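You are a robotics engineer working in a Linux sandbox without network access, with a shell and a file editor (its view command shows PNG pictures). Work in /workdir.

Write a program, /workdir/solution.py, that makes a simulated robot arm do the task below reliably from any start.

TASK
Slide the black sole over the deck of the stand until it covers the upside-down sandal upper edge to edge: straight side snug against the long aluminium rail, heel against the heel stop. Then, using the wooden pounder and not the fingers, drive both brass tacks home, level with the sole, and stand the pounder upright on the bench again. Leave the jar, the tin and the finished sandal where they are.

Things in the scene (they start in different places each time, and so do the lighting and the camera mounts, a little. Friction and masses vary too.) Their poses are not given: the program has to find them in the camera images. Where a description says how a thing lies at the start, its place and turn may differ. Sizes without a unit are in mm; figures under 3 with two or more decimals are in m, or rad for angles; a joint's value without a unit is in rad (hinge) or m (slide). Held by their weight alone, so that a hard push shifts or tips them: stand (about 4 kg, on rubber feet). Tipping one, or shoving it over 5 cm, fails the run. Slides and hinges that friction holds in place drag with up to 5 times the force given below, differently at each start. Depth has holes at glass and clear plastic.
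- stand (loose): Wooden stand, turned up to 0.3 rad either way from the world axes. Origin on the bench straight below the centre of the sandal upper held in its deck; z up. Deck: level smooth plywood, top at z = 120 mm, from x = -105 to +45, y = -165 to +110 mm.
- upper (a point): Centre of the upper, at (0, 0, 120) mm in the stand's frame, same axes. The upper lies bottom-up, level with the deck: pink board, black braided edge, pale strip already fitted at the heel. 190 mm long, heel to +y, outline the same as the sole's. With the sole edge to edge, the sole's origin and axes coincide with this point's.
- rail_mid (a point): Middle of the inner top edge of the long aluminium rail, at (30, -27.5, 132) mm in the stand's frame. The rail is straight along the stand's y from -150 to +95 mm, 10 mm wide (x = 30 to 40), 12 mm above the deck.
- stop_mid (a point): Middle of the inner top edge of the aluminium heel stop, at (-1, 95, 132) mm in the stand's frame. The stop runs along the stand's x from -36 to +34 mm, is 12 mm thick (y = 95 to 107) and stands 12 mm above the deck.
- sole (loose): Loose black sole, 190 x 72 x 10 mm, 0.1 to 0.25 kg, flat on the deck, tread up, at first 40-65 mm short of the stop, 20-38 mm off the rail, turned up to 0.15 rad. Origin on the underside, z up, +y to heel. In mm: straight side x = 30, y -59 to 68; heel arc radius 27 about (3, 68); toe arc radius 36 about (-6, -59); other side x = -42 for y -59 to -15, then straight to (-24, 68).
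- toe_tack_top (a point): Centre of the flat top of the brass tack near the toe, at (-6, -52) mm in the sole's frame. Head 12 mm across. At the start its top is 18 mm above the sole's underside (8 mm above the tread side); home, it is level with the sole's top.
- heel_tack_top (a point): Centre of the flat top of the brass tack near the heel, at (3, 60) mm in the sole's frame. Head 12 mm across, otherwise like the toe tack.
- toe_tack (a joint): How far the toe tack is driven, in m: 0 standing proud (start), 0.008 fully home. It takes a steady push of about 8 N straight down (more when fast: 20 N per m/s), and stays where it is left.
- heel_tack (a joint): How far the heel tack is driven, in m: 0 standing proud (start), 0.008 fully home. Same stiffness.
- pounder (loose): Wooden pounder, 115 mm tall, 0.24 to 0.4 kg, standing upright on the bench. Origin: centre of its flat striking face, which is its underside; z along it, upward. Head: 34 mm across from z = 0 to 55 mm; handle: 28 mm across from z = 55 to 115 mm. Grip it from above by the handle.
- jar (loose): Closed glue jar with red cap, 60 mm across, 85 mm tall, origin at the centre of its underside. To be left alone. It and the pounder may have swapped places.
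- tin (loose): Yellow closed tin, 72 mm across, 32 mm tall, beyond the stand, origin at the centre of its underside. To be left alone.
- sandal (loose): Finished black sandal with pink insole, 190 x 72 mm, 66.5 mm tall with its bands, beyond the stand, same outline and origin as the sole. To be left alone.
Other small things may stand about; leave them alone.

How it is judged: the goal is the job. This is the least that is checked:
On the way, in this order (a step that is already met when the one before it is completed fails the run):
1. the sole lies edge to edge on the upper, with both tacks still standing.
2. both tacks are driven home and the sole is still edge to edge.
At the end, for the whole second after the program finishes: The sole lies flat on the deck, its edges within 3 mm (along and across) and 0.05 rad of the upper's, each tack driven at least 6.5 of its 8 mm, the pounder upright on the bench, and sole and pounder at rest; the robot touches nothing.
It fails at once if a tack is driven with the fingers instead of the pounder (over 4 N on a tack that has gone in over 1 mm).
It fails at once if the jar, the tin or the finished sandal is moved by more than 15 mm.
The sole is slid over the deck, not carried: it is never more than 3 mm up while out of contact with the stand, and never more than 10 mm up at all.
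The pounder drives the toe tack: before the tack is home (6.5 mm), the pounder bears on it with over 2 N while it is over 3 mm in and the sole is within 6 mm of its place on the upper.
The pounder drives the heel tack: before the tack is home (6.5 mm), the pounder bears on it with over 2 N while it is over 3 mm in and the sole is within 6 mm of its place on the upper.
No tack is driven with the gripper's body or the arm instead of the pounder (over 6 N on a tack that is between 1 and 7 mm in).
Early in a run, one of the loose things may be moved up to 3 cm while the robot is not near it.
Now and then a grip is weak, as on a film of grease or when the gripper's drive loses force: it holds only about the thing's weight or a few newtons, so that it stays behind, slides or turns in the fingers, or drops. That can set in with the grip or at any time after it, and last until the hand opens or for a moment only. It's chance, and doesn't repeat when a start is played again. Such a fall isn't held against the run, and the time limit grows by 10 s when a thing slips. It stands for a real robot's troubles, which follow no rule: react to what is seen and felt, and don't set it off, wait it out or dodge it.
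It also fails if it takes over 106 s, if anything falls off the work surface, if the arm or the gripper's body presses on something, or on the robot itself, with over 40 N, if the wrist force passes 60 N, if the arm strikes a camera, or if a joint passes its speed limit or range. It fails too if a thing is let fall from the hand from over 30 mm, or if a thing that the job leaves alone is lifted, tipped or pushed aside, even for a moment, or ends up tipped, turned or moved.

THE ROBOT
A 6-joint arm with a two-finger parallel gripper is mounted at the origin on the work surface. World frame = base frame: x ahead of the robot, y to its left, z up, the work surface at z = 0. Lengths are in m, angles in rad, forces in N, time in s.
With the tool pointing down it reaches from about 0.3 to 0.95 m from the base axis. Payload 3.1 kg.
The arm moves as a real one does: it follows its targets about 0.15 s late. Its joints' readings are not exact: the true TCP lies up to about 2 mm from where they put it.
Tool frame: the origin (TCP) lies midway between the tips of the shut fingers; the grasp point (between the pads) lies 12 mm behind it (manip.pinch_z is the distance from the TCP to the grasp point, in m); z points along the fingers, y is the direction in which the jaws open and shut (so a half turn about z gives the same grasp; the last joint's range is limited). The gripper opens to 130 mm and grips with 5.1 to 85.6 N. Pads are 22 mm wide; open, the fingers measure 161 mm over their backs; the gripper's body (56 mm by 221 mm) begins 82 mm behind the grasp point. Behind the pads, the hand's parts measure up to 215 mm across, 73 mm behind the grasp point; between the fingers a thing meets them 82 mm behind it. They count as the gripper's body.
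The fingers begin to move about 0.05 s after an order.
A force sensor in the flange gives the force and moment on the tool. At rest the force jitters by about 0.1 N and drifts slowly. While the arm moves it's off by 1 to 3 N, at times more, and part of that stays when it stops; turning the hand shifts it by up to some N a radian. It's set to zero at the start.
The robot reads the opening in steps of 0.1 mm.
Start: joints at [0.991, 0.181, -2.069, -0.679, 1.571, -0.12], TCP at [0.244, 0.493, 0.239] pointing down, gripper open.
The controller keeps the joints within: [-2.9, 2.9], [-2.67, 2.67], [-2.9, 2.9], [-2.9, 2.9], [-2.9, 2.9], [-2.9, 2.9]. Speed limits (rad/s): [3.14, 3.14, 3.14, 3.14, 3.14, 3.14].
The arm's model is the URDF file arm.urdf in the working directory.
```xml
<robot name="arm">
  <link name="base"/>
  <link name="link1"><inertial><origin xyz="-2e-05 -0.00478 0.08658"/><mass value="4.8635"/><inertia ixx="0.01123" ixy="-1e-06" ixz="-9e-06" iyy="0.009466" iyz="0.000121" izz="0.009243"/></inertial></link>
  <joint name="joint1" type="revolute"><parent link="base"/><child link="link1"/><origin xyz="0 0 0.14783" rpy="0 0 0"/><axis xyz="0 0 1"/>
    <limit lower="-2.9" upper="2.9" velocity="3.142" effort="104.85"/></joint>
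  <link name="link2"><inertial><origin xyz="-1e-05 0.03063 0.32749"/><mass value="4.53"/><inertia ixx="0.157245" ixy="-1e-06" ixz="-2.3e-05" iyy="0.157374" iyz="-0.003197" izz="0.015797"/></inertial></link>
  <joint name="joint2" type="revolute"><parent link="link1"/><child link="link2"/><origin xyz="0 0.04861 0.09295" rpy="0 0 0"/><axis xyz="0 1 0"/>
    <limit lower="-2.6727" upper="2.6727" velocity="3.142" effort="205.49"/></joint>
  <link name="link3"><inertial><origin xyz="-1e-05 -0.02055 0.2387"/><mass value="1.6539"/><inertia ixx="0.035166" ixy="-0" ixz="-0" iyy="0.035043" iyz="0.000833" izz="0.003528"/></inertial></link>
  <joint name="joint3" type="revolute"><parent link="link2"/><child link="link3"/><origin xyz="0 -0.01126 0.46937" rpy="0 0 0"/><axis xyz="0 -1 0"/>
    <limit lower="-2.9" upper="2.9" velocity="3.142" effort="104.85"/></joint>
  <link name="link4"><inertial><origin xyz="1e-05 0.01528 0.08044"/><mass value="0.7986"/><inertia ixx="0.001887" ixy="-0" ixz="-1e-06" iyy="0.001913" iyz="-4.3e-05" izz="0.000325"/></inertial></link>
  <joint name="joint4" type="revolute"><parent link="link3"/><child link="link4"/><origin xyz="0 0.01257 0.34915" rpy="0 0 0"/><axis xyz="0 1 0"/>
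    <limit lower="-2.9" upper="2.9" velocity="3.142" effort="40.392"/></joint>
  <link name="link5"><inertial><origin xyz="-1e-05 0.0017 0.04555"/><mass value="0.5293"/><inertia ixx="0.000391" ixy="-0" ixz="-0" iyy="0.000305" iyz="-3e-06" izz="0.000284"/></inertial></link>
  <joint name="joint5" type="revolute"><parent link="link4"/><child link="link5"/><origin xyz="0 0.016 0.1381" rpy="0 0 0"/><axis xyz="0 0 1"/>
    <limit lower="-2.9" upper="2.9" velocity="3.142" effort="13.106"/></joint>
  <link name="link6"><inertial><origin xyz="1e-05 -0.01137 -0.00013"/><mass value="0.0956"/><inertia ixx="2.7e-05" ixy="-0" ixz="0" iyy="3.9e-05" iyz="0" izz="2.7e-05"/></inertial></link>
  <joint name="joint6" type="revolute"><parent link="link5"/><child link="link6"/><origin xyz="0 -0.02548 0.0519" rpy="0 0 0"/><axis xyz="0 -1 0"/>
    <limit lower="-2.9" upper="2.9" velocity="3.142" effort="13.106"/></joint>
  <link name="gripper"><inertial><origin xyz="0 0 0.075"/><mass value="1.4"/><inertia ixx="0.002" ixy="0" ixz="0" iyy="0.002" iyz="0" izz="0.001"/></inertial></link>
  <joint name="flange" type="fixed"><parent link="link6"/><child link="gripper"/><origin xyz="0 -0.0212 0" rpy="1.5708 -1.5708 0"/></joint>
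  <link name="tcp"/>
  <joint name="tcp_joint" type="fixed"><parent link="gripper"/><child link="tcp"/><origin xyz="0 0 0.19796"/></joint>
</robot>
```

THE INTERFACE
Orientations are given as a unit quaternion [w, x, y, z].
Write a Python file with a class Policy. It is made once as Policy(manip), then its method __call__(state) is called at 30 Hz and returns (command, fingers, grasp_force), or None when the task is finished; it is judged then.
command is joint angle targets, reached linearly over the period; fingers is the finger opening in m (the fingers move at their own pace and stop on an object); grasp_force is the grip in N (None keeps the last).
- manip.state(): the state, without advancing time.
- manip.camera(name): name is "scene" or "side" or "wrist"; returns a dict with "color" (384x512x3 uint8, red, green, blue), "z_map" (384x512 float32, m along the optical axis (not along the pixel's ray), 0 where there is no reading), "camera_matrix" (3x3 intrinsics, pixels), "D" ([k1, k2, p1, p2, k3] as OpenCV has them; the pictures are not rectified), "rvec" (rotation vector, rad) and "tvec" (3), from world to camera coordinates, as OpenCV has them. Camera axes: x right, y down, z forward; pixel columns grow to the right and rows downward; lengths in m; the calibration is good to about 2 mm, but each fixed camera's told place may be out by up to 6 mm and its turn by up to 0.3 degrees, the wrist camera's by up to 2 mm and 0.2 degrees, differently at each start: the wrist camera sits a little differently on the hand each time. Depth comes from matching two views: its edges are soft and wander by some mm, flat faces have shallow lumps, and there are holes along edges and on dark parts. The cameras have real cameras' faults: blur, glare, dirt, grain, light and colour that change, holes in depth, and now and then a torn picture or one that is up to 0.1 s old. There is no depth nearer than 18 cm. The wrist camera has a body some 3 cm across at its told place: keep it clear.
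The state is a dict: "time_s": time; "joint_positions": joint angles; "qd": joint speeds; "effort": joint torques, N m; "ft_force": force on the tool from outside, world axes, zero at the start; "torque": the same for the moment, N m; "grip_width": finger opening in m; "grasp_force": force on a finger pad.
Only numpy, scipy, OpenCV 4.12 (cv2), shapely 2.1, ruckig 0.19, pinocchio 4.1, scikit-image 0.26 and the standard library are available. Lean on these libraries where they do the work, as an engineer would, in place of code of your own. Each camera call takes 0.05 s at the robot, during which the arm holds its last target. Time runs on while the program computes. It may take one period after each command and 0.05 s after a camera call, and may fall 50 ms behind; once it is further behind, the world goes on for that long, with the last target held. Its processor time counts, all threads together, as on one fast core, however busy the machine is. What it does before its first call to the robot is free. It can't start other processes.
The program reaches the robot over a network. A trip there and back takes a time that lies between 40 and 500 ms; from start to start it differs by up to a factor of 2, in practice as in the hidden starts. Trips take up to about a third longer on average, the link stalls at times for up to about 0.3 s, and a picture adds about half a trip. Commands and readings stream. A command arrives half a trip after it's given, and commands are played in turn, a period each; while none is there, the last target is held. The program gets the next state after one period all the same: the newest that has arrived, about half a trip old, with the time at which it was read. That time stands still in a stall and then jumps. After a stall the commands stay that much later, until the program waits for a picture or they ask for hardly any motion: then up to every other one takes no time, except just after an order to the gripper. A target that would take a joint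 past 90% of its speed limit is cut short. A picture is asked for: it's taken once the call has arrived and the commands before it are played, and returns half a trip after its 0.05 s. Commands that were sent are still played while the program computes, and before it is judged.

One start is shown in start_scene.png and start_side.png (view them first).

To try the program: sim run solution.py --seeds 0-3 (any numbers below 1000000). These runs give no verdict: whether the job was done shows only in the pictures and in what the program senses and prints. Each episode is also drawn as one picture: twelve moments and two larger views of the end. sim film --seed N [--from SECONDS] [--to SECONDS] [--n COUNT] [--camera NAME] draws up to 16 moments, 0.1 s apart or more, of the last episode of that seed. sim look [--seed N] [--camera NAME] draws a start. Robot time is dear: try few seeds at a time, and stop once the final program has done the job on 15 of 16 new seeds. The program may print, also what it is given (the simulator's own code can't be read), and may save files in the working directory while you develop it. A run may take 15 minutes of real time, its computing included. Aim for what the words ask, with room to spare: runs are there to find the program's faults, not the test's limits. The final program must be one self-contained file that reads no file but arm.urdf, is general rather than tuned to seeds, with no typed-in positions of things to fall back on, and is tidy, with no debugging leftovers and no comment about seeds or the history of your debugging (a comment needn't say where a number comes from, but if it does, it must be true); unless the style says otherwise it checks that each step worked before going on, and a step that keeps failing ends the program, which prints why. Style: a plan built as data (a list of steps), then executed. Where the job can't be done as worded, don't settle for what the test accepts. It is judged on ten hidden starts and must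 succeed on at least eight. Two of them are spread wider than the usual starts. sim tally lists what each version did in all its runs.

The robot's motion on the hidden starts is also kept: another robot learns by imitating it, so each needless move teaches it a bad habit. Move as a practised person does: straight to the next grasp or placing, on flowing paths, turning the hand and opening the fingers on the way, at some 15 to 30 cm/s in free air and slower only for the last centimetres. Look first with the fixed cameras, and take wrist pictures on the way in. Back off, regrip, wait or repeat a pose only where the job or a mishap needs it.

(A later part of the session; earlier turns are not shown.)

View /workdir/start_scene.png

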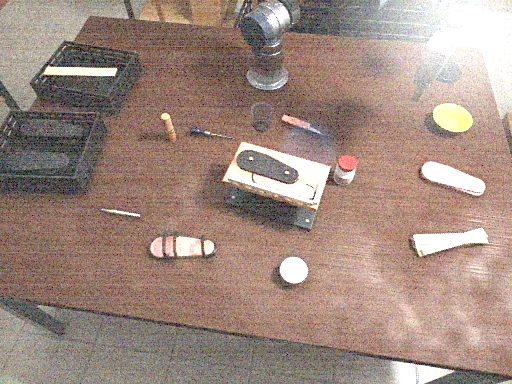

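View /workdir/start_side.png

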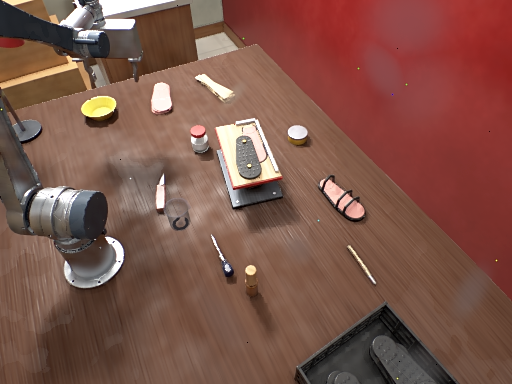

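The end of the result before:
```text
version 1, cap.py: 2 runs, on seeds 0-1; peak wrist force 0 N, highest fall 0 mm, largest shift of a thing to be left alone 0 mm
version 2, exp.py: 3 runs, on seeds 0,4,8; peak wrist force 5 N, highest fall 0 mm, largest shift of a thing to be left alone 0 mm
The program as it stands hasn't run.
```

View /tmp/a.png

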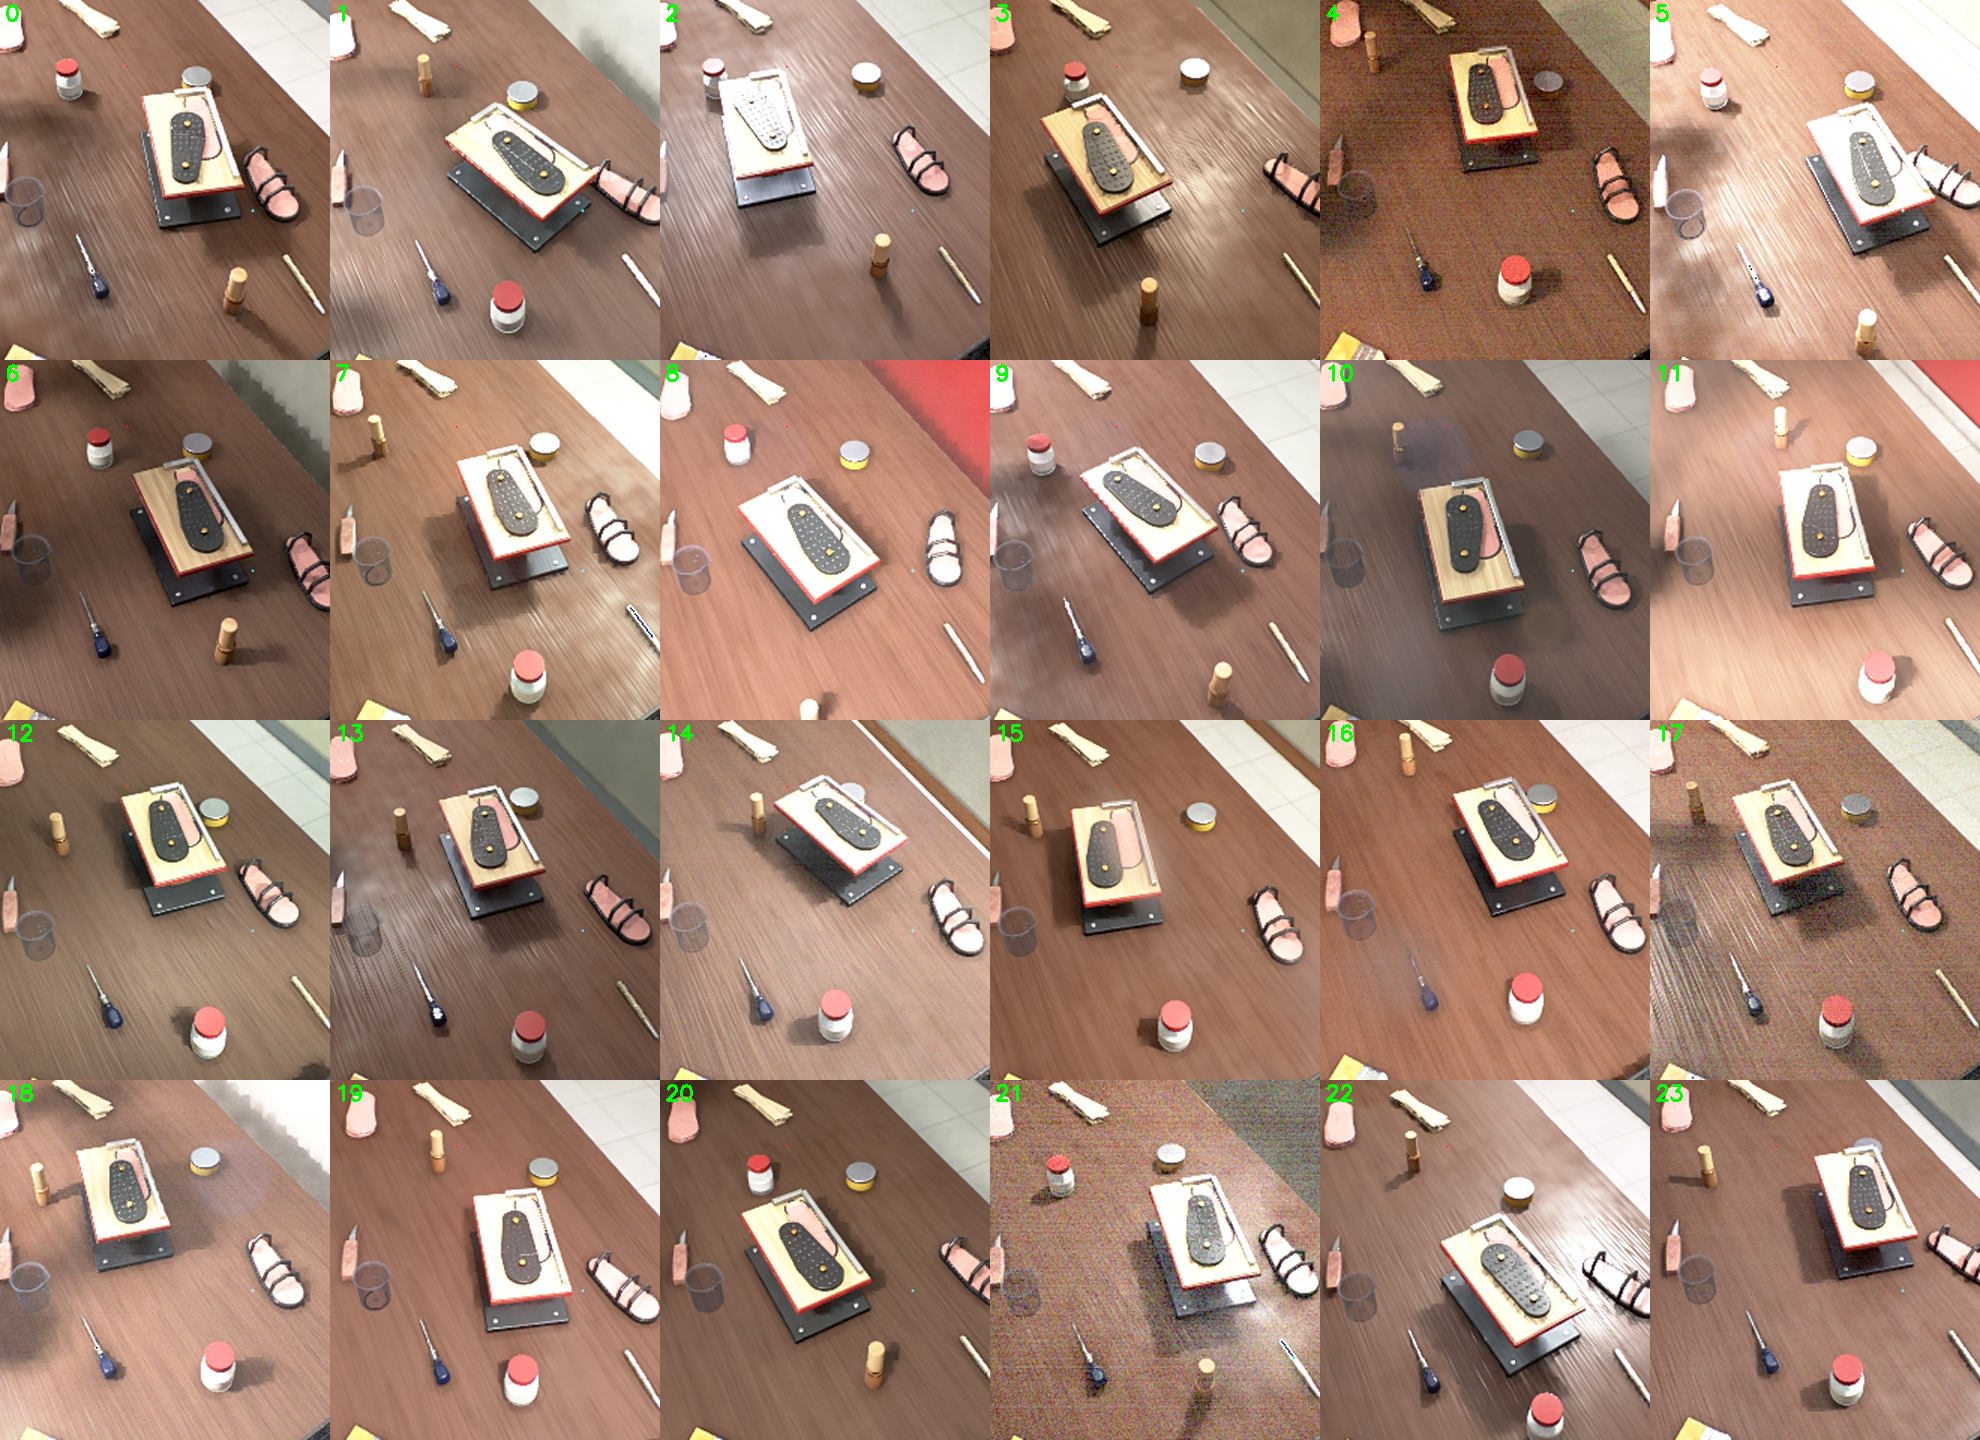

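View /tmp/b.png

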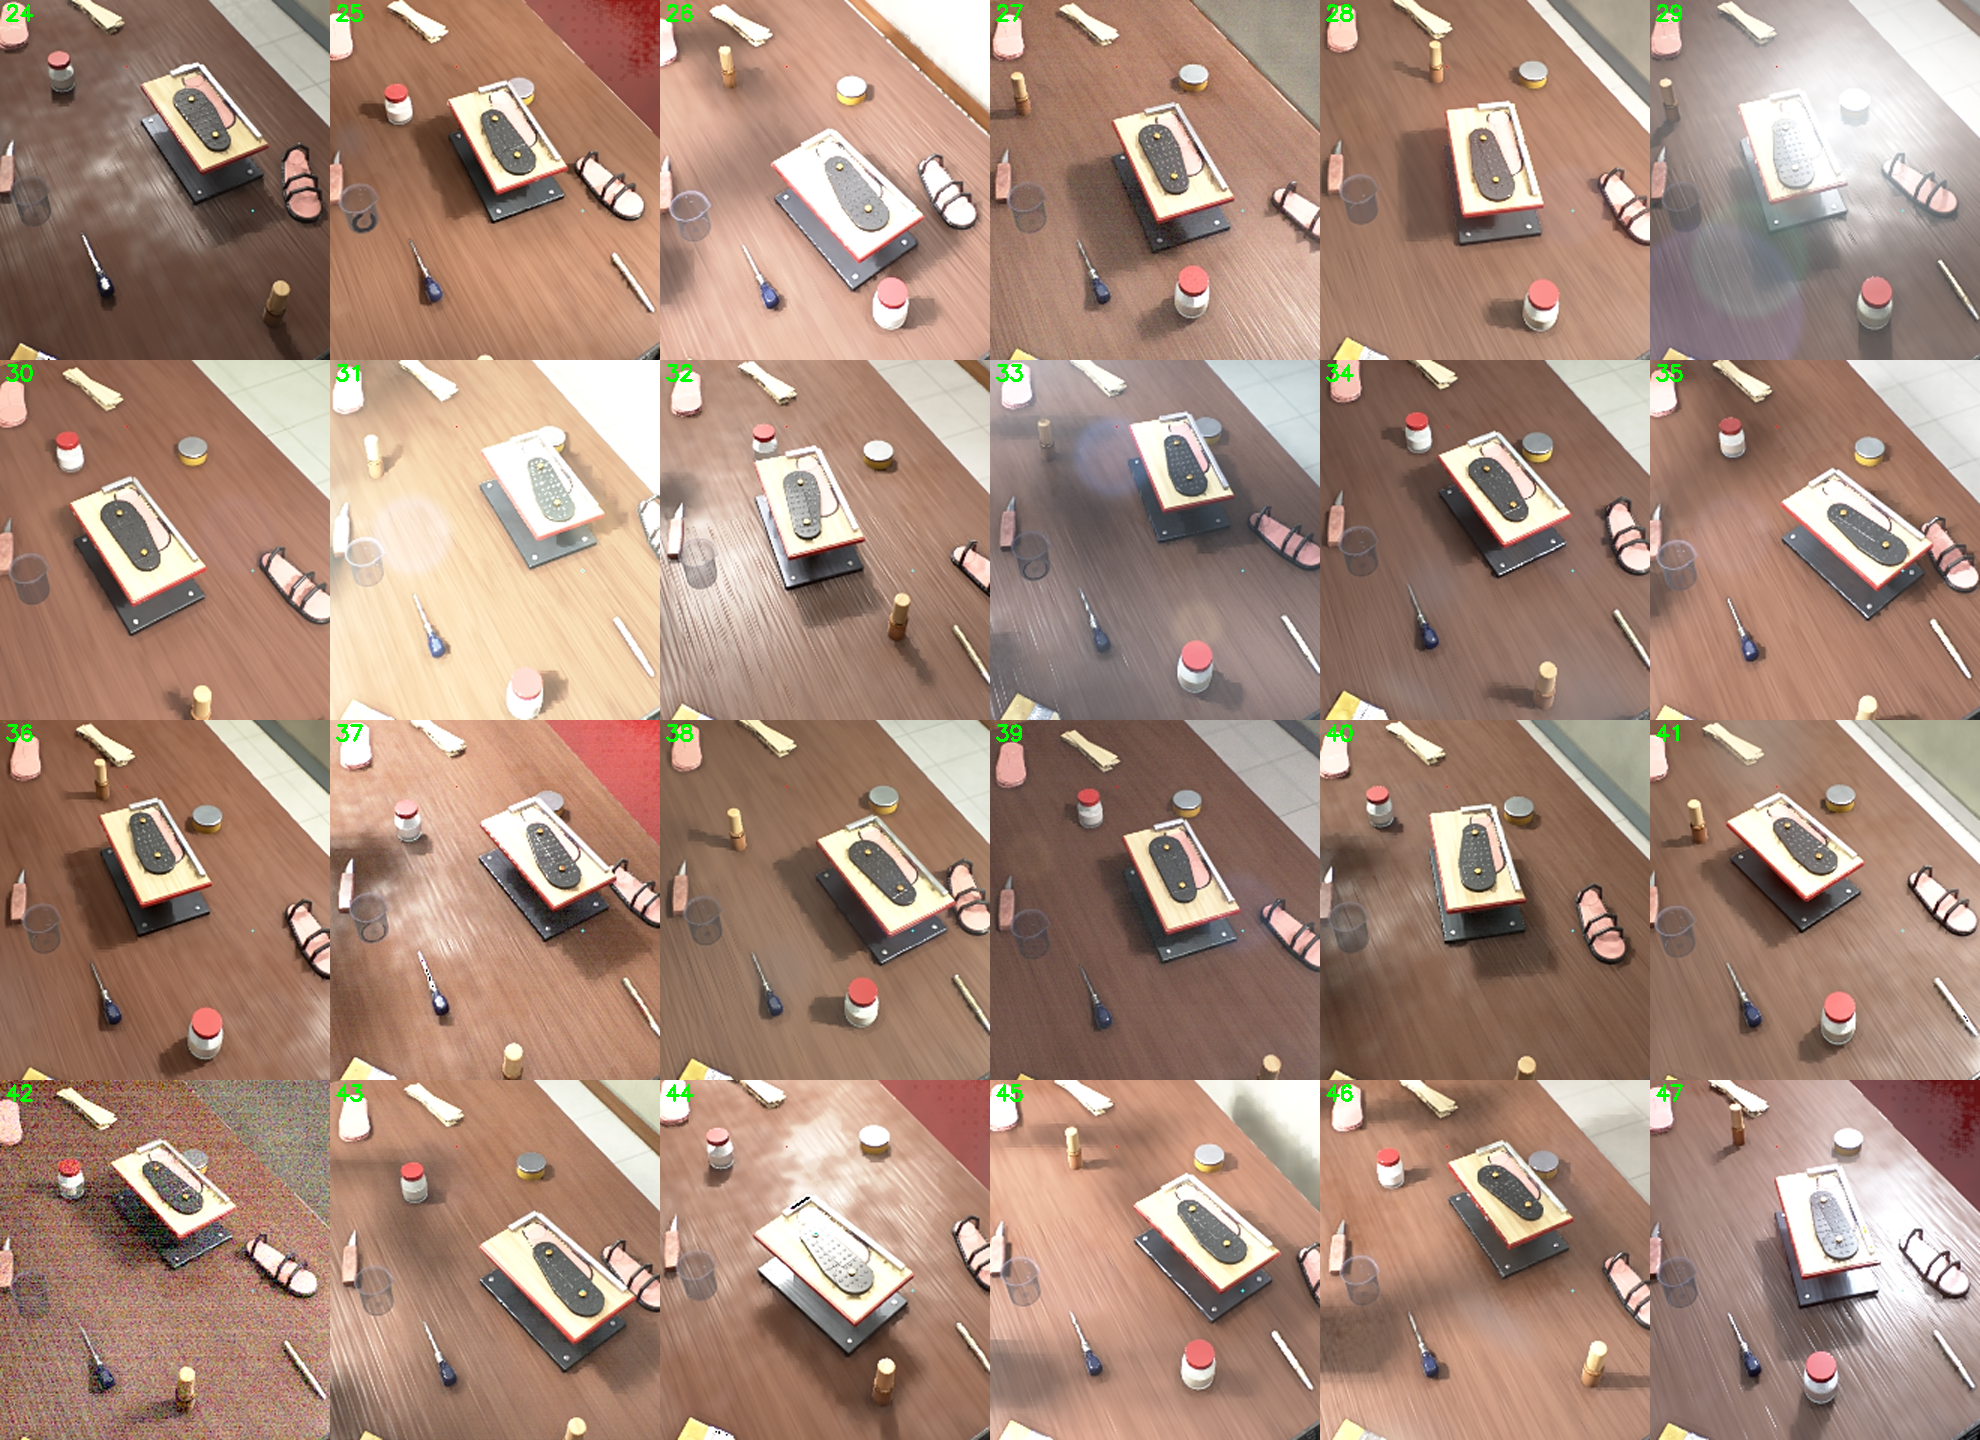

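```bash
cd /workdir; cat > p1.py <<'E'
"""Slide a sole onto a sandal upper and drive its two tacks with a wooden pounder.

The job is the list PLAN at the end of this file. Each step is a generator that
yields once per control period and raises StepFailed when its check fails.

A planar pose is (x, y, turn). A hand pose is (x, y, z, yaw, pitch) of the TCP;
at zero yaw and pitch the hand points down with its jaws along the world's y.
"""
from collections import Counter, namedtuple

import cv2
import numpy as np
import pinocchio as pin
import shapely
from scipy import ndimage, optimize

PERIOD = 1 / 30

# The stand, in its own frame.
DECK_Z = 0.120
DECK = shapely.box(-0.105, -0.165, 0.045, 0.110)
FENCE = shapely.box(0.030, -0.150, 0.040, 0.095) | shapely.box(-0.036, 0.095, 0.034, 0.107)
RAIL_X, STOP_Y = 0.030, 0.095

# The sole, in its own frame.
SOLE = shapely.union_all([shapely.Point(0.003, 0.068).buffer(0.027),
                          shapely.Point(-0.006, -0.059).buffer(0.036),
                          shapely.Point(-0.042, -0.015)]).convex_hull
SOLE_TOP, TACK_TOP = DECK_Z + 0.010, DECK_Z + 0.018
TACKS = {"toe": np.array([-0.006, -0.052]), "heel": np.array([0.003, 0.060])}

# The pounder.
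POUNDER_TALL, HANDLE_WIDE, HEAD_WIDE = 0.115, 0.028, 0.034


class StepFailed(Exception):
    """A step's check failed."""


# ---------------------------------------------------------------- planar geometry

def rotation(angle):
    return np.array([[np.cos(angle), -np.sin(angle)], [np.sin(angle), np.cos(angle)]])


def wrap(angle):
    return (angle + np.pi) % (2 * np.pi) - np.pi


def out_of(frame, xy):
    """Points given in `frame`, expressed in the frame's parent."""
    return np.asarray(xy) @ rotation(frame[2]).T + frame[:2]


def into(frame, xy):
    """Points given in the parent of `frame`, expressed in `frame`."""
    return (np.asarray(xy) - frame[:2]) @ rotation(frame[2])


class Outline:
    """Signed distance to a polygon (negative inside), tabulated on a grid."""
    CELL, REACH = 0.001, 0.25

    def __init__(self, polygon):
        axis = np.arange(-self.REACH, self.REACH, self.CELL)
        x, y = np.meshgrid(axis, axis, indexing="ij")
        self.table = shapely.distance(polygon.boundary, shapely.points(x, y))
        self.table[shapely.contains_xy(polygon, x, y)] *= -1

    def __call__(self, frame, xy):
        cells = (into(frame, xy) + self.REACH) / self.CELL
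        return ndimage.map_coordinates(self.table, cells.T, order=1, mode="nearest")


DECK_EDGE, FENCE_EDGE, SOLE_EDGE = Outline(DECK), Outline(FENCE), Outline(SOLE)


# ---------------------------------------------------------------- perception

Cloud = namedtuple("Cloud", "points eye")
Sighting = namedtuple("Sighting", "stand sole proud")


def cloud_of(picture, stride=1):
    """The picture's depth readings as world points, and the camera's place."""
    depth = picture["z_map"][::stride, ::stride]
    rows, columns = np.nonzero(depth > 0)
    if len(rows) < 0.2 * depth.size:
        raise StepFailed("the picture has hardly any depth")
    pixels = np.c_[columns, rows].astype(np.float32)[:, None] * stride
    rays = cv2.undistortPoints(pixels, picture["camera_matrix"], picture["D"])[:, 0]
    to_camera = cv2.Rodrigues(picture["rvec"])[0]
    local = np.c_[rays, np.ones(len(rays))] * depth[rows, columns, None]
    return Cloud((local - picture["tvec"]) @ to_camera, -picture["tvec"] @ to_camera)


def thinned(items, most):
    return items[::len(items) // most + 1]


def heights_over_plane(points, level, tolerances):
    """Heights above the nearly level plane that the points close to `level` form."""
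    basis = np.c_[points[:, :2], np.ones(len(points))]
    heights = points[:, 2] - level
    for tolerance in tolerances:
        near = thinned(np.flatnonzero(abs(heights) < tolerance), 4000)
        if len(near) < 200:
            raise StepFailed("no level surface where one is expected")
        heights = points[:, 2] - basis @ np.linalg.lstsq(basis[near], points[near, 2], rcond=None)[0]
    return heights


class BenchMap:
    """What the fixed cameras see, seen from above, with heights taken from the bench."""
    CELL, REACH = 0.004, 1.0

    def __init__(self, pictures):
        parts = []
        for picture in pictures:
            p = cloud_of(picture).points
            p = p[(np.hypot(p[:, 0], p[:, 1]) < self.REACH) & (p[:, 0] > 0) & (p[:, 2] > -0.04)]
            parts.append(np.c_[p[:, :2], heights_over_plane(p, 0.0, (0.025, 0.010, 0.006))])
        self.points = np.vstack(parts)

    def layer(self, low, high=np.inf):
        """The cells that hold a point between two heights."""
        p = self.points[(self.points[:, 2] > low) & (self.points[:, 2] < high)]
        size = round(self.REACH / self.CELL)
        grid = np.zeros((size, 2 * size), np.float32)
        grid[tuple(((p[:, :2] + [0, self.REACH]) / self.CELL).astype(int).T)] = 1
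        return grid

    def place_of(self, cells):
        return (np.asarray(cells) + 0.5) * self.CELL - [0, self.REACH]

    def count(self, layer, inner, outer):
        """For each cell, the number of the layer's cells in a ring around it."""
        reach = int(outer / self.CELL)
        radius = np.hypot(*(np.indices((2 * reach + 1,) * 2) - reach)) * self.CELL
        return cv2.filter2D(layer, -1, ((radius >= inner) & (radius <= outer)).astype(np.float32))

    def stand(self):
        """The stand's rough pose, from the rectangle of its deck."""
        mask = cv2.morphologyEx(self.layer(DECK_Z - 0.012, DECK_Z + 0.025), cv2.MORPH_CLOSE, np.ones((3, 3)))
        mask = cv2.morphologyEx(mask, cv2.MORPH_OPEN, np.ones((5, 5))).astype(np.uint8)
        deck_size = np.ptp(np.reshape(DECK.bounds, (2, 2)), axis=0)
        candidates = []
        for contour in cv2.findContours(mask, cv2.RETR_EXTERNAL, cv2.CHAIN_APPROX_SIMPLE)[0]:
            centre, size, degrees = cv2.minAreaRect(self.place_of(contour[:, 0, ::-1]).astype(np.float32))
            turn = wrap(2 * np.radians(degrees + 90 * (size[0] > size[1]))) / 2
            origin = centre - rotation(turn) @ DECK.centroid.coords[0]
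            candidates.append((abs(np.sort(size) - deck_size).sum(), *origin, turn))
        if not candidates or min(candidates)[0] > 0.08:
            raise StepFailed("the stand is not to be seen")
        return np.array(min(candidates)[1:])

    def upright_pounder(self):
        """The rough place of a slim, lone post as tall as the pounder, or None."""
        score = (self.count(self.layer(POUNDER_TALL - 0.020, POUNDER_TALL + 0.015), 0, 0.018)
                 - 0.5 * self.count(self.layer(0.070), 0.032, 0.056)
                 - self.count(self.layer(POUNDER_TALL + 0.025), 0, 0.056))
        if score.max() < 12:
            return None
        return self.place_of(np.unravel_index(score.argmax(), score.shape))


def fit_outline(distance, guess, xy, inside, bands):
    """Adjust `guess` until the points marked `inside` lie inside an outline and the rest outside.

    Each round uses only the points within one of `bands` of the edge or, in the
    first, on its wrong side. Returns the fit and the share of misplaced points.
    """
    sign = np.where(inside, 1.0, -1.0)
    for round_, band in enumerate(bands):
        away = sign * distance(guess, xy)
        used = thinned(np.flatnonzero((away > -band) & ((away < band) | (round_ == 0))), 1500)
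        if len(used) < 50:
            raise StepFailed("an outline is not where it is expected")

        def misfit(pose, points=xy[used], signs=sign[used]):
            return np.logaddexp(0, signs * distance(pose, points) / 0.0005)

        guess = optimize.least_squares(misfit, guess, loss="soft_l1", f_scale=2.0, xtol=1e-4, ftol=1e-3,
                                       x_scale=np.resize([0.001, 0.001, 0.01], len(guess)), max_nfev=20).x
    return guess, np.mean(sign * distance(guess, xy) > 0.002)


def sight_stand(picture, guess):
    """From a wrist picture: the stand's pose, the sole's pose on it and how proud each tack stands."""
    points, eye = cloud_of(picture, stride=2)
    points = points[points[:, 2] < TACK_TOP + 0.010]
    low = points[abs(points[:, 2] - DECK_Z) < 0.015, 2]
    if len(low) < 2000:
        raise StepFailed("the deck is not in the wrist picture")
    heights = heights_over_plane(points, np.percentile(low, 25), (0.004, 0.003))

    # The deck's known height corrects the depth; lower things count where their rays pass its level.
    on_top = heights > -0.006
    level = DECK_Z + np.where(on_top, heights, 0)
    xy = eye[:2] + (points[:, :2] - eye[:2]) * ((eye[2] - level) / (eye[2] - points[:, 2]))[:, None]
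    near = DECK_EDGE(guess, xy) < 0.050
    stand, _ = fit_outline(DECK_EDGE, guess, xy[near], on_top[near], (0.040, 0.006))

    keep = on_top & (DECK_EDGE(stand, xy) < 0.030)
    xy, heights = xy[keep], heights[keep]
    raised = heights > 0.0055
    clear = FENCE_EDGE(stand, xy) > 0.004
    blob = xy[raised & clear]
    if len(blob) < 1000:
        raise StepFailed("the sole is not in the wrist picture")
    axis = np.linalg.eigh(np.cov(blob.T))[1][:, 1]
    fits = []
    for turn in np.arctan2(-axis[0], axis[1]) + np.array([0, np.pi]):
        start = np.r_[blob.mean(axis=0) - rotation(turn) @ SOLE.centroid.coords[0], turn]
        fits.append(fit_outline(SOLE_EDGE, start, xy[clear], raised[clear], (0.010,)))
    sole = min(fits, key=lambda fit: fit[1])[0]

    def relief(poses, places):
        return np.minimum(FENCE_EDGE(poses[:3], places), SOLE_EDGE(poses[3:], places))

    poses, misplaced = fit_outline(relief, np.r_[stand, sole], xy, raised, (0.005, 0.002))
    if misplaced > 0.01:
        raise StepFailed("the wrist picture does not match the stand and the sole")
    stand, sole = poses[:3], poses[3:]

    proud = {}
    for name, place in TACKS.items():
        radius = np.linalg.norm(xy - out_of(sole, place), axis=1)
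        head, tread = heights[radius < 0.0045], heights[(radius > 0.010) & (radius < 0.018)]
        proud[name] = np.median(head) - np.median(tread) if min(len(head), len(tread)) >= 5 else None
    return Sighting(stand, np.r_[into(stand, sole[:2]), wrap(sole[2] - stand[2])], proud)
E
cat > /tmp/t3.py <<'E'
import sys;sys.path.insert(0,'.')
from p1 import *
import pickle,glob,time
np.set_printoptions(precision=4,suppress=True,linewidth=170)
for f in sorted(glob.glob('data/exp*')):
    log,pics=pickle.load(open(f,'rb'))
    t=time.process_time();B=BenchMap([pics[0][1],pics[1][1]]);S=B.stand();print(S,B.upright_pounder(),time.process_time()-t)
    for k in(3,4):
      for off in ([0,0,0],[.03,.02,.1],[-.03,-.02,-.1]):
        t=time.process_time();print(sight_stand(pics[k][1],S+off),round(time.process_time()-t,3))
E
OMP_NUM_THREADS=1 python3 /tmp/t3.py
```

```text
[ 0.6315 -0.0138 -0.3029] [ 0.522 -0.342] 0.13846729299999994
Sighting(stand=array([ 0.6353, -0.0132, -0.2787]), sole=array([-0.0464, -0.0566,  2.9858]), proud={'toe': np.float64(0.007516346613581651), 'heel': np.float64(0.007454664290049942)}) 0.146
Sighting(stand=array([ 0.6353, -0.0131, -0.2782]), sole=array([-0.0463, -0.0562,  2.9875]), proud={'toe': np.float64(0.007834299082250515), 'heel': np.float64(0.007497078144828355)}) 0.113
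Sighting(stand=array([ 0.6352, -0.0131, -0.2777]), sole=array([-0.0464, -0.057 ,  2.9847]), proud={'toe': np.float64(0.007516346613581651), 'heel': np.float64(0.007456924266663001)}) 0.075
Sighting(stand=array([ 0.6352, -0.0133, -0.2748]), sole=array([-0.046 , -0.0559,  2.9877]), proud={'toe': np.float64(0.007868758386869998), 'heel': None}) 0.077
Sighting(stand=array([ 0.6352, -0.0133, -0.2746]), sole=array([-0.0459, -0.0557,  2.9899]), proud={'toe': np.float64(0.007874869246013758), 'heel': None}) 0.083
Sighting(stand=array([ 0.6352, -0.0133, -0.2743]), sole=array([-0.046 , -0.0558,  2.9875]), proud={'toe': np.float64(0.007837827699523944), 'heel': None}) 0.078
[ 0.6355  0.1365 -0.245 ] [0.414 0.422] 0.09808950900000024
Sighting(stand=array([ 0.6403,  0.1372, -0.2364]), sole=array([-0.0469, -0.0405,  0.003 ]), proud={'toe': np.float64(0.007810907218272614), 'heel': np.float64(0.00779426090935436)}) 0.088
Sighting(stand=array([ 0.6403,  0.1372, -0.2364]), sole=array([-0.0469, -0.0403,  0.002 ]), proud={'toe': np.float64(0.007810907218272614), 'heel': np.float64(0.00779426090935436)}) 0.083
Sighting(stand=array([ 0.6403,  0.1372, -0.2363]), sole=array([-0.0469, -0.0403,  0.0016]), proud={'toe': np.float64(0.007783446917421388), 'heel': np.float64(0.007791906506153218)}) 0.08
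Sighting(stand=array([ 0.6406,  0.1374, -0.2362]), sole=array([-0.0471, -0.0399,  0.0065]), proud={'toe': np.float64(0.007778891252282427), 'heel': np.float64(0.007649142516177432)}) 0.081
Sighting(stand=array([ 0.6406,  0.1374, -0.2365]), sole=array([-0.047 , -0.0394,  0.0102]), proud={'toe': np.float64(0.0077515081832051635), 'heel': np.float64(0.007739258825453198)}) 0.081
Sighting(stand=array([ 0.6406,  0.1374, -0.2362]), sole=array([-0.047 , -0.0398,  0.0068]), proud={'toe': np.float64(0.007777782753799228), 'heel': np.float64(0.0076337083244740755)}) 0.091
[ 0.5118 -0.0219  0.1732] [ 0.342 -0.378] 0.12338245699999995
Sighting(stand=array([ 0.5071, -0.0174,  0.184 ]), sole=array([-0.0233, -0.0568, -0.0374]), proud={'toe': np.float64(0.00791166432300322), 'heel': np.float64(0.007719338000662497)}) 0.124
Sighting(stand=array([ 0.5071, -0.0174,  0.1844]), sole=array([-0.0233, -0.0569, -0.0405]), proud={'toe': np.float64(0.00791166432300322), 'heel': np.float64(0.007730683836943773)}) 0.127
Sighting(stand=array([ 0.5071, -0.0174,  0.1842]), sole=array([-0.0232, -0.057 , -0.0399]), proud={'toe': np.float64(0.007918167441195563), 'heel': np.float64(0.007730683836943773)}) 0.147
Sighting(stand=array([ 0.5071, -0.0172,  0.1849]), sole=array([-0.023 , -0.0569, -0.0352]), proud={'toe': np.float64(0.007757035835435355), 'heel': np.float64(0.007815334199994778)}) 0.157
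Sighting(stand=array([ 0.5071, -0.0172,  0.184 ]), sole=array([-0.023 , -0.0569, -0.0354]), proud={'toe': np.float64(0.0077423806351406416), 'heel': np.float64(0.007834096360530188)}) 0.158
Sighting(stand=array([ 0.5071, -0.0171,  0.184 ]), sole=array([-0.023 , -0.0571, -0.0338]), proud={'toe': np.float64(0.007762876070706359), 'heel': np.float64(0.007817228853200658)}) 0.133
```

```bash
cd /workdir; cat > p2.py <<'E'


def sight_pounder(picture, guess):
    """From a wrist picture: the place of the upright pounder's top near `guess`, or None."""
    points = cloud_of(picture).points
    top = points[(abs(points[:, 2] - POUNDER_TALL) < 0.007)
                 & (np.linalg.norm(points[:, :2] - guess, axis=1) < 0.065)]
    if len(top) < 300:
        return None
    top = top[np.linalg.norm(top[:, :2] - np.median(top[:, :2], axis=0), axis=1) < HANDLE_WIDE * 0.75]
    if len(top) < 300:
        return None
    centre, radius = cv2.minEnclosingCircle(top[top[:, 2] > np.median(top[:, 2]) - 0.003, :2].astype(np.float32))
    return np.array(centre) if abs(2 * radius - HANDLE_WIDE) < 0.006 else None


# ---------------------------------------------------------------- the arm

FREE, NEAR, SLIDE = 0.28, 0.10, 0.07   # m/s
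TURN_RATE = 1.5                        # rad/s at the speed FREE
OVERLOAD = 35.0                        # N
PAD_WIDE, FINGER_THICK = 0.022, 0.012


def hand(xy, z, yaw, pitch=0.0):
    return np.array([xy[0], xy[1], z, yaw, pitch])


class Arm:
    """Kinematics, the latest readings and the orders, with motions as generators."""

    def __init__(self):
        self.model = pin.buildModelFromUrdf("arm.urdf")
        self.data = self.model.createData()
        self.tcp = self.model.getFrameId("tcp")
        self.state = self.joints = self.target = self.opening = None
        self.grip = 40.0
        self.forces = []

    def placement(self, joints):
        pin.framesForwardKinematics(self.model, self.data, joints)
        return self.data.oMf[self.tcp]

    def read(self, state):
        self.state = state
        self.forces = self.forces[-3:] + [state["ft_force"]]
        if self.target is None:
            self.joints, self.target, self.opening = state["joint_positions"].copy(), self.pose, self.width

    def orders(self):
        wanted = pin.rpy.rpyToMatrix(0, self.target[4], self.target[3]) @ np.diag([1.0, -1.0, -1.0])
        for _ in range(10):
            at = self.placement(self.joints)
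            error = np.r_[self.target[:3] - at.translation, pin.log3(wanted @ at.rotation.T)]
            if abs(error).max() < 1e-6:
                break
            jacobian = pin.computeFrameJacobian(self.model, self.data, self.joints, self.tcp,
                                                pin.LOCAL_WORLD_ALIGNED)
            self.joints = self.joints + jacobian.T @ np.linalg.solve(jacobian @ jacobian.T + 1e-5 * np.eye(6), error)
        return self.joints, self.opening, self.grip

    @property
    def pose(self):
        at = self.placement(self.state["joint_positions"])
        r = at.rotation
        return np.r_[at.translation, np.arctan2(r[0, 1], -r[1, 1]), np.arctan2(-r[2, 0], -r[2, 2])]

    @property
    def width(self):
        return self.state["grip_width"]

    @property
    def force(self):
        return self.state["ft_force"]

    def above(self, z):
        return hand(self.target, max(z, self.target[2]), *self.target[3:])

    def hold(self, seconds, until=lambda: False):
        for _ in range(round(seconds / PERIOD)):
            if until():
                return
            yield

    def glide(self, legs, watch=None, blend=0.4):
        """Move through (pose, speed) legs with rounded corners and soft ends."""
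        poses = np.array([self.target] + [pose for pose, _ in legs])
        steps = np.diff(poses, axis=0)
        lengths = np.maximum(np.linalg.norm(steps[:, :3], axis=1), abs(steps[:, 3:]).max(axis=1) * FREE / TURN_RATE)
        times = np.r_[0, np.cumsum(lengths / [speed for _, speed in legs] + 1e-6)]
        window = np.hanning(round(blend / PERIOD) + 2)[1:-1]
        clock = np.arange(2 - len(window), np.ceil(times[-1] / PERIOD) + len(window)) * PERIOD
        path = np.column_stack([np.convolve(np.interp(clock, times, track), window / window.sum(), "valid")
                                for track in poses.T])
        for pose in path:
            self.target = pose
            yield


# ---------------------------------------------------------------- the job

LOOK_Z = 0.265
TIP_Z = DECK_Z + 0.0035
OVER_Z = TACK_TOP + 0.015
GRIP_Z = 0.060
PUSH_POINTS = np.array([[-0.006, -0.095], [-0.0365, 0.0104]])
WAIST = np.array([-0.006, -0.028])


class Job:
    def __init__(self, manip, arm):
        self.manip, self.arm = manip, arm

    def wrist(self):
        yield from self.arm.hold(0.17)
        return self.manip.camera("wrist")

    def survey(self):
        bench = BenchMap([self.manip.camera(name) for name in ("scene", "side")])
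        self.stand, self.pounder = bench.stand(), bench.upright_pounder()
        yield

    def inspect(self, legs=(), z=LOOK_Z, turn=0.0):
        view = hand(out_of(self.stand, [-0.050, -0.030]), z, self.stand[2] + turn)
        yield from self.arm.glide([*legs, (view, FREE)])
        self.stand, self.sole, self.proud = sight_stand((yield from self.wrist()), self.stand)
        print(self.arm.state["time_s"], self.stand, self.sole, self.proud)

    def on_sole(self, sole, place, z, turn):
        return hand(out_of(self.stand, out_of(sole, place)), z, self.stand[2] + sole[2] + turn)

    def find(self):
        self.arm.opening = 0.11
        yield from self.inspect()

    def turn_sole(self):
        arm = self.arm
        if abs(self.sole[2]) < 0.4:
            return
        start = self.sole.copy()
        if start[2] > 2.7:
            start[2] -= 2 * np.pi
        jaws = -np.sign(start[2]) * np.pi / 2
        arm.opening, arm.grip = 0.083, 20.0
        yield from arm.glide([(self.on_sole(start, WAIST, OVER_Z + 0.01, jaws), FREE), (self.on_sole(start, WAIST, TIP_Z, jaws), SLIDE)])
        yield from arm.hold(0.1)
        arm.opening = 0.06
        yield from arm.hold(0.6)
        print('grip', arm.width)
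        fingers = shapely.box(-0.042 - FINGER_THICK - 0.005, WAIST[1] - PAD_WIDE / 2, 0.030 + FINGER_THICK + 0.005, WAIST[1] + PAD_WIDE / 2)
        hull = np.array((SOLE | fingers).convex_hull.exterior.coords)
        legs = []
        for sole in np.linspace(start, [-0.022, -0.030, 0], 25)[1:]:
            reach = out_of(sole, hull).max(axis=0)
            sole[:2] -= np.maximum(reach - [RAIL_X - 0.007, STOP_Y - 0.007], 0)
            legs.append((self.on_sole(sole, WAIST, TIP_Z, jaws), 0.2))
        yield from arm.glide(legs)
        yield from arm.hold(0.1)
        arm.opening = 0.082
        yield from arm.hold(0.25)
        yield from arm.glide([(arm.above(OVER_Z), NEAR)])
        arm.opening = 0.11
        yield from self.inspect(z=0.24, turn=0.3)

    def push(self):
        arm = self.arm
        chord = PUSH_POINTS[1] - PUSH_POINTS[0]
        turn = np.arctan2(-chord[0], chord[1])
        place = PUSH_POINTS.mean(axis=0) - rotation(turn) @ [PAD_WIDE / 2, 0]
        arm.opening, arm.grip = np.linalg.norm(chord), 40.0
        yield from arm.glide([(self.on_sole(self.sole, place - 0.007, OVER_Z, turn), FREE),
                              (self.on_sole(self.sole, place - 0.007, TIP_Z, turn), NEAR),
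                              (self.on_sole(self.sole, place - 0.002, TIP_Z, turn), 0.03),
                              (self.on_sole(np.array([-0.004, -0.004, 0]), place, TIP_Z, turn), SLIDE)])
        yield from arm.hold(0.5)
        base = np.mean(arm.forces, axis=0)
        going = np.ones(2)
        self.mark('creep', self.on_sole(np.zeros(3), place, TIP_Z, turn), self.stand)
        for _ in range(130):
            f = -(arm.force - base)[:2] @ rotation(self.stand[2])
            going[f > 5] = 0
            if not going.any():
                break
            arm.target = arm.target + np.r_[rotation(self.stand[2]) @ going * 0.0025 * PERIOD, 0, 0, 0]
            yield
        yield from arm.hold(0.6)
        self.mark('end')
        off = np.array([-0.005, -0.005, 0])
        yield from self.inspect([(self.on_sole(off, place, TIP_Z + 0.002, turn), 0.04), (self.on_sole(off, place, OVER_Z, turn), 0.15)], z=0.24)

    def fetch(self):
        arm = self.arm
        self.yaw = yaw = (self.stand[2] + np.arctan2(self.pounder[1], self.pounder[0])) / 2
        arm.opening, arm.grip = 0.06, 20.0
        yield from arm.glide([(hand(self.pounder, 0.17, yaw), FREE)])
        place = sight_pounder((yield from self.wrist()), self.pounder)
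        print('pounder', self.pounder, place)
        self.pounder = place
        yield from arm.glide([(hand(place, 0.13, yaw), 0.2), (hand(place, GRIP_Z, yaw), 0.15)])
        arm.opening = 0.0
        self.mark('grip')
        yield from arm.hold(0.8)
        self.mark('end')
        print('grip', arm.width)

    def drive(self, name):
        arm = self.arm
        at = self.on_sole(self.sole, TACKS[name], TACK_TOP + GRIP_Z, 0)
        up = np.array([0, 0, 1, 0, 0])
        rise = 0.04 if arm.target[2] < 0.1 else 0.02
        yield from arm.glide([(arm.above(at[2] + rise), FREE), (at + rise * up, FREE), (at + 0.004 * up, NEAR)])
        yield from arm.hold(0.4)
        base = np.mean(arm.forces, axis=0)
        self.mark('creep', at, self.stand)
        while (arm.force - base)[2] < 16 and arm.target[2] > at[2] - 0.022:
            arm.target = arm.target - up * PERIOD * (0.012 if arm.target[2] > at[2] - 0.004 else 0.004)
            yield
        yield from arm.hold(0.5)
        self.mark('end')

    def stow(self):
        arm = self.arm
        z = TACK_TOP + GRIP_Z + 0.04
        yield from self.inspect([(arm.above(z - 0.02), FREE)], z=z)
        at = hand(self.pounder, GRIP_Z, self.yaw)
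        up = np.array([0, 0, 1, 0, 0])
        yield from arm.glide([(hand(self.pounder, z, self.yaw), FREE), (at + 0.03 * up, FREE), (at + 0.004 * up, NEAR)])
        yield from arm.hold(0.4)
        base = np.mean(arm.forces, axis=0)
        self.mark('creep', at, self.stand)
        while (arm.force - base)[2] < 5 and arm.target[2] > at[2] - 0.01:
            arm.target = arm.target - up * PERIOD * 0.005
            yield
        arm.opening = 0.06
        yield from arm.hold(0.5)
        self.mark('end')
        yield from arm.glide([(arm.above(0.17), 0.2)])
        print(sight_pounder((yield from self.wrist()), self.pounder))

    def mark(self, *a):
        pass

    def run(self):
        yield from self.survey()
        yield from self.find()
        yield from self.turn_sole()
        yield from self.push()
        yield from self.fetch()
        yield from self.drive('toe')
        yield from self.drive('heel')
        yield from self.stow()


class Policy:
    def __init__(self, manip):
        self.arm = Arm()
        self.job = Job(manip, self.arm)
        self.steps = self.job.run()

    def __call__(self, state):
        self.arm.read(state)
        try:
            next(self.steps)
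        except StopIteration:
            return None
        return self.arm.orders()
E
cat > wrap.py <<'E'


import pickle as _pk, time as _tm, traceback as _tb
np.set_printoptions(precision=4, suppress=True, linewidth=160)
_P = Policy
class _M:
    def __init__(s, m, log): s.m, s.log = m, log
    def camera(s, n):
        d = s.m.camera(n); s.log['pics'].append((n, d, len(s.log['ticks']))); return d
    def state(s): return s.m.state()
class Policy(_P):
    def __init__(s, m):
        s.log = dict(pics=[], ticks=[], marks=[])
        super().__init__(_M(m, s.log))
        s.job.mark = lambda *a: s.log['marks'].append((len(s.log['ticks']), *a))
    def __call__(s, st):
        try: r = super().__call__(st)
        except Exception: _tb.print_exc(file=__import__('sys').stdout); r = None
        s.log['ticks'].append((st, s.arm.target.copy(), s.arm.pose, s.arm.opening))
        if r is None:
            f = f'data/run_{int(_tm.time()*1000)%10**8}.pkl'; _pk.dump(s.log, open(f, 'wb')); print('log', f)
        return r
E
cat p1.py p2.py wrap.py > dev.py; sim run dev.py --seeds 0,8
```

```text
seed 0: ran (39.97 s)
  peaks (forces smoothed over 0.04 s; joint_speed as a share of its limit): {'wrist_N': 27.31, 'joint_speed': 0.5}
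  printed:
    3.1833 [ 0.6352 -0.0131 -0.2768] [-0.0463 -0.0567  2.9841] {'toe': np.float64(0.0077081720858795805), 'heel': np.float64(0.007792323751799807)}
    grip 0.07172
    12.075 [ 0.6352 -0.0139 -0.2758] [-0.0268 -0.0267  0.0044] {'toe': np.float64(0.00800655274743134), 'heel': np.float64(0.007471504555858516)}
    19.25 [ 0.6352 -0.0137 -0.2783] [-0.0025 -0.0011 -0.0078] {'toe': np.float64(0.007743403442286523), 'heel': np.float64(0.007827224972926164)}
    pounder [ 0.522 -0.342] [ 0.5267 -0.3589]
    grip 0.027610000000000003
    33.275 [ 0.6351 -0.0138 -0.2791] [-0.0025 -0.0015 -0.0078] {'toe': np.float64(8.451542111327648e-05), 'heel': np.float64(0.00021890806053897344)}
    [ 0.5227 -0.359 ]
    log data/run_23459482.pkl
seed 8: ran (34.41 s, 0.07 s of it while the program computed)
  peaks (forces smoothed over 0.04 s; joint_speed as a share of its limit): {'wrist_N': 18.37, 'joint_speed': 0.32}
  printed:
    3.2667 [ 0.5072 -0.0174  0.1845] [-0.0231 -0.0569 -0.0409] {'toe': np.float64(0.007896302217186221), 'heel': np.float64(0.007734451774334461)}
    10.7333 [ 0.5075 -0.0177  0.1823] [-0.0024 -0.0013  0.0259] {'toe': np.float64(0.007670399728511169), 'heel': np.float64(0.007814680149635676)}
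    pounder [ 0.342 -0.378] [ 0.3561 -0.3679]
    grip 0.027610000000000003
    26.7833 [ 0.5074 -0.0177  0.1832] [-0.0022 -0.0011  0.0235] {'toe': np.float64(0.0001417936096685113), 'heel': np.float64(-0.00010674335271097096)}
    [ 0.357 -0.368]
    log data/run_23445569.pkl
seed 0 drawn, picture: /workdir/pics/film_7_0.png
seed 8 drawn, picture: /workdir/pics/film_7_8.png
2 run
```

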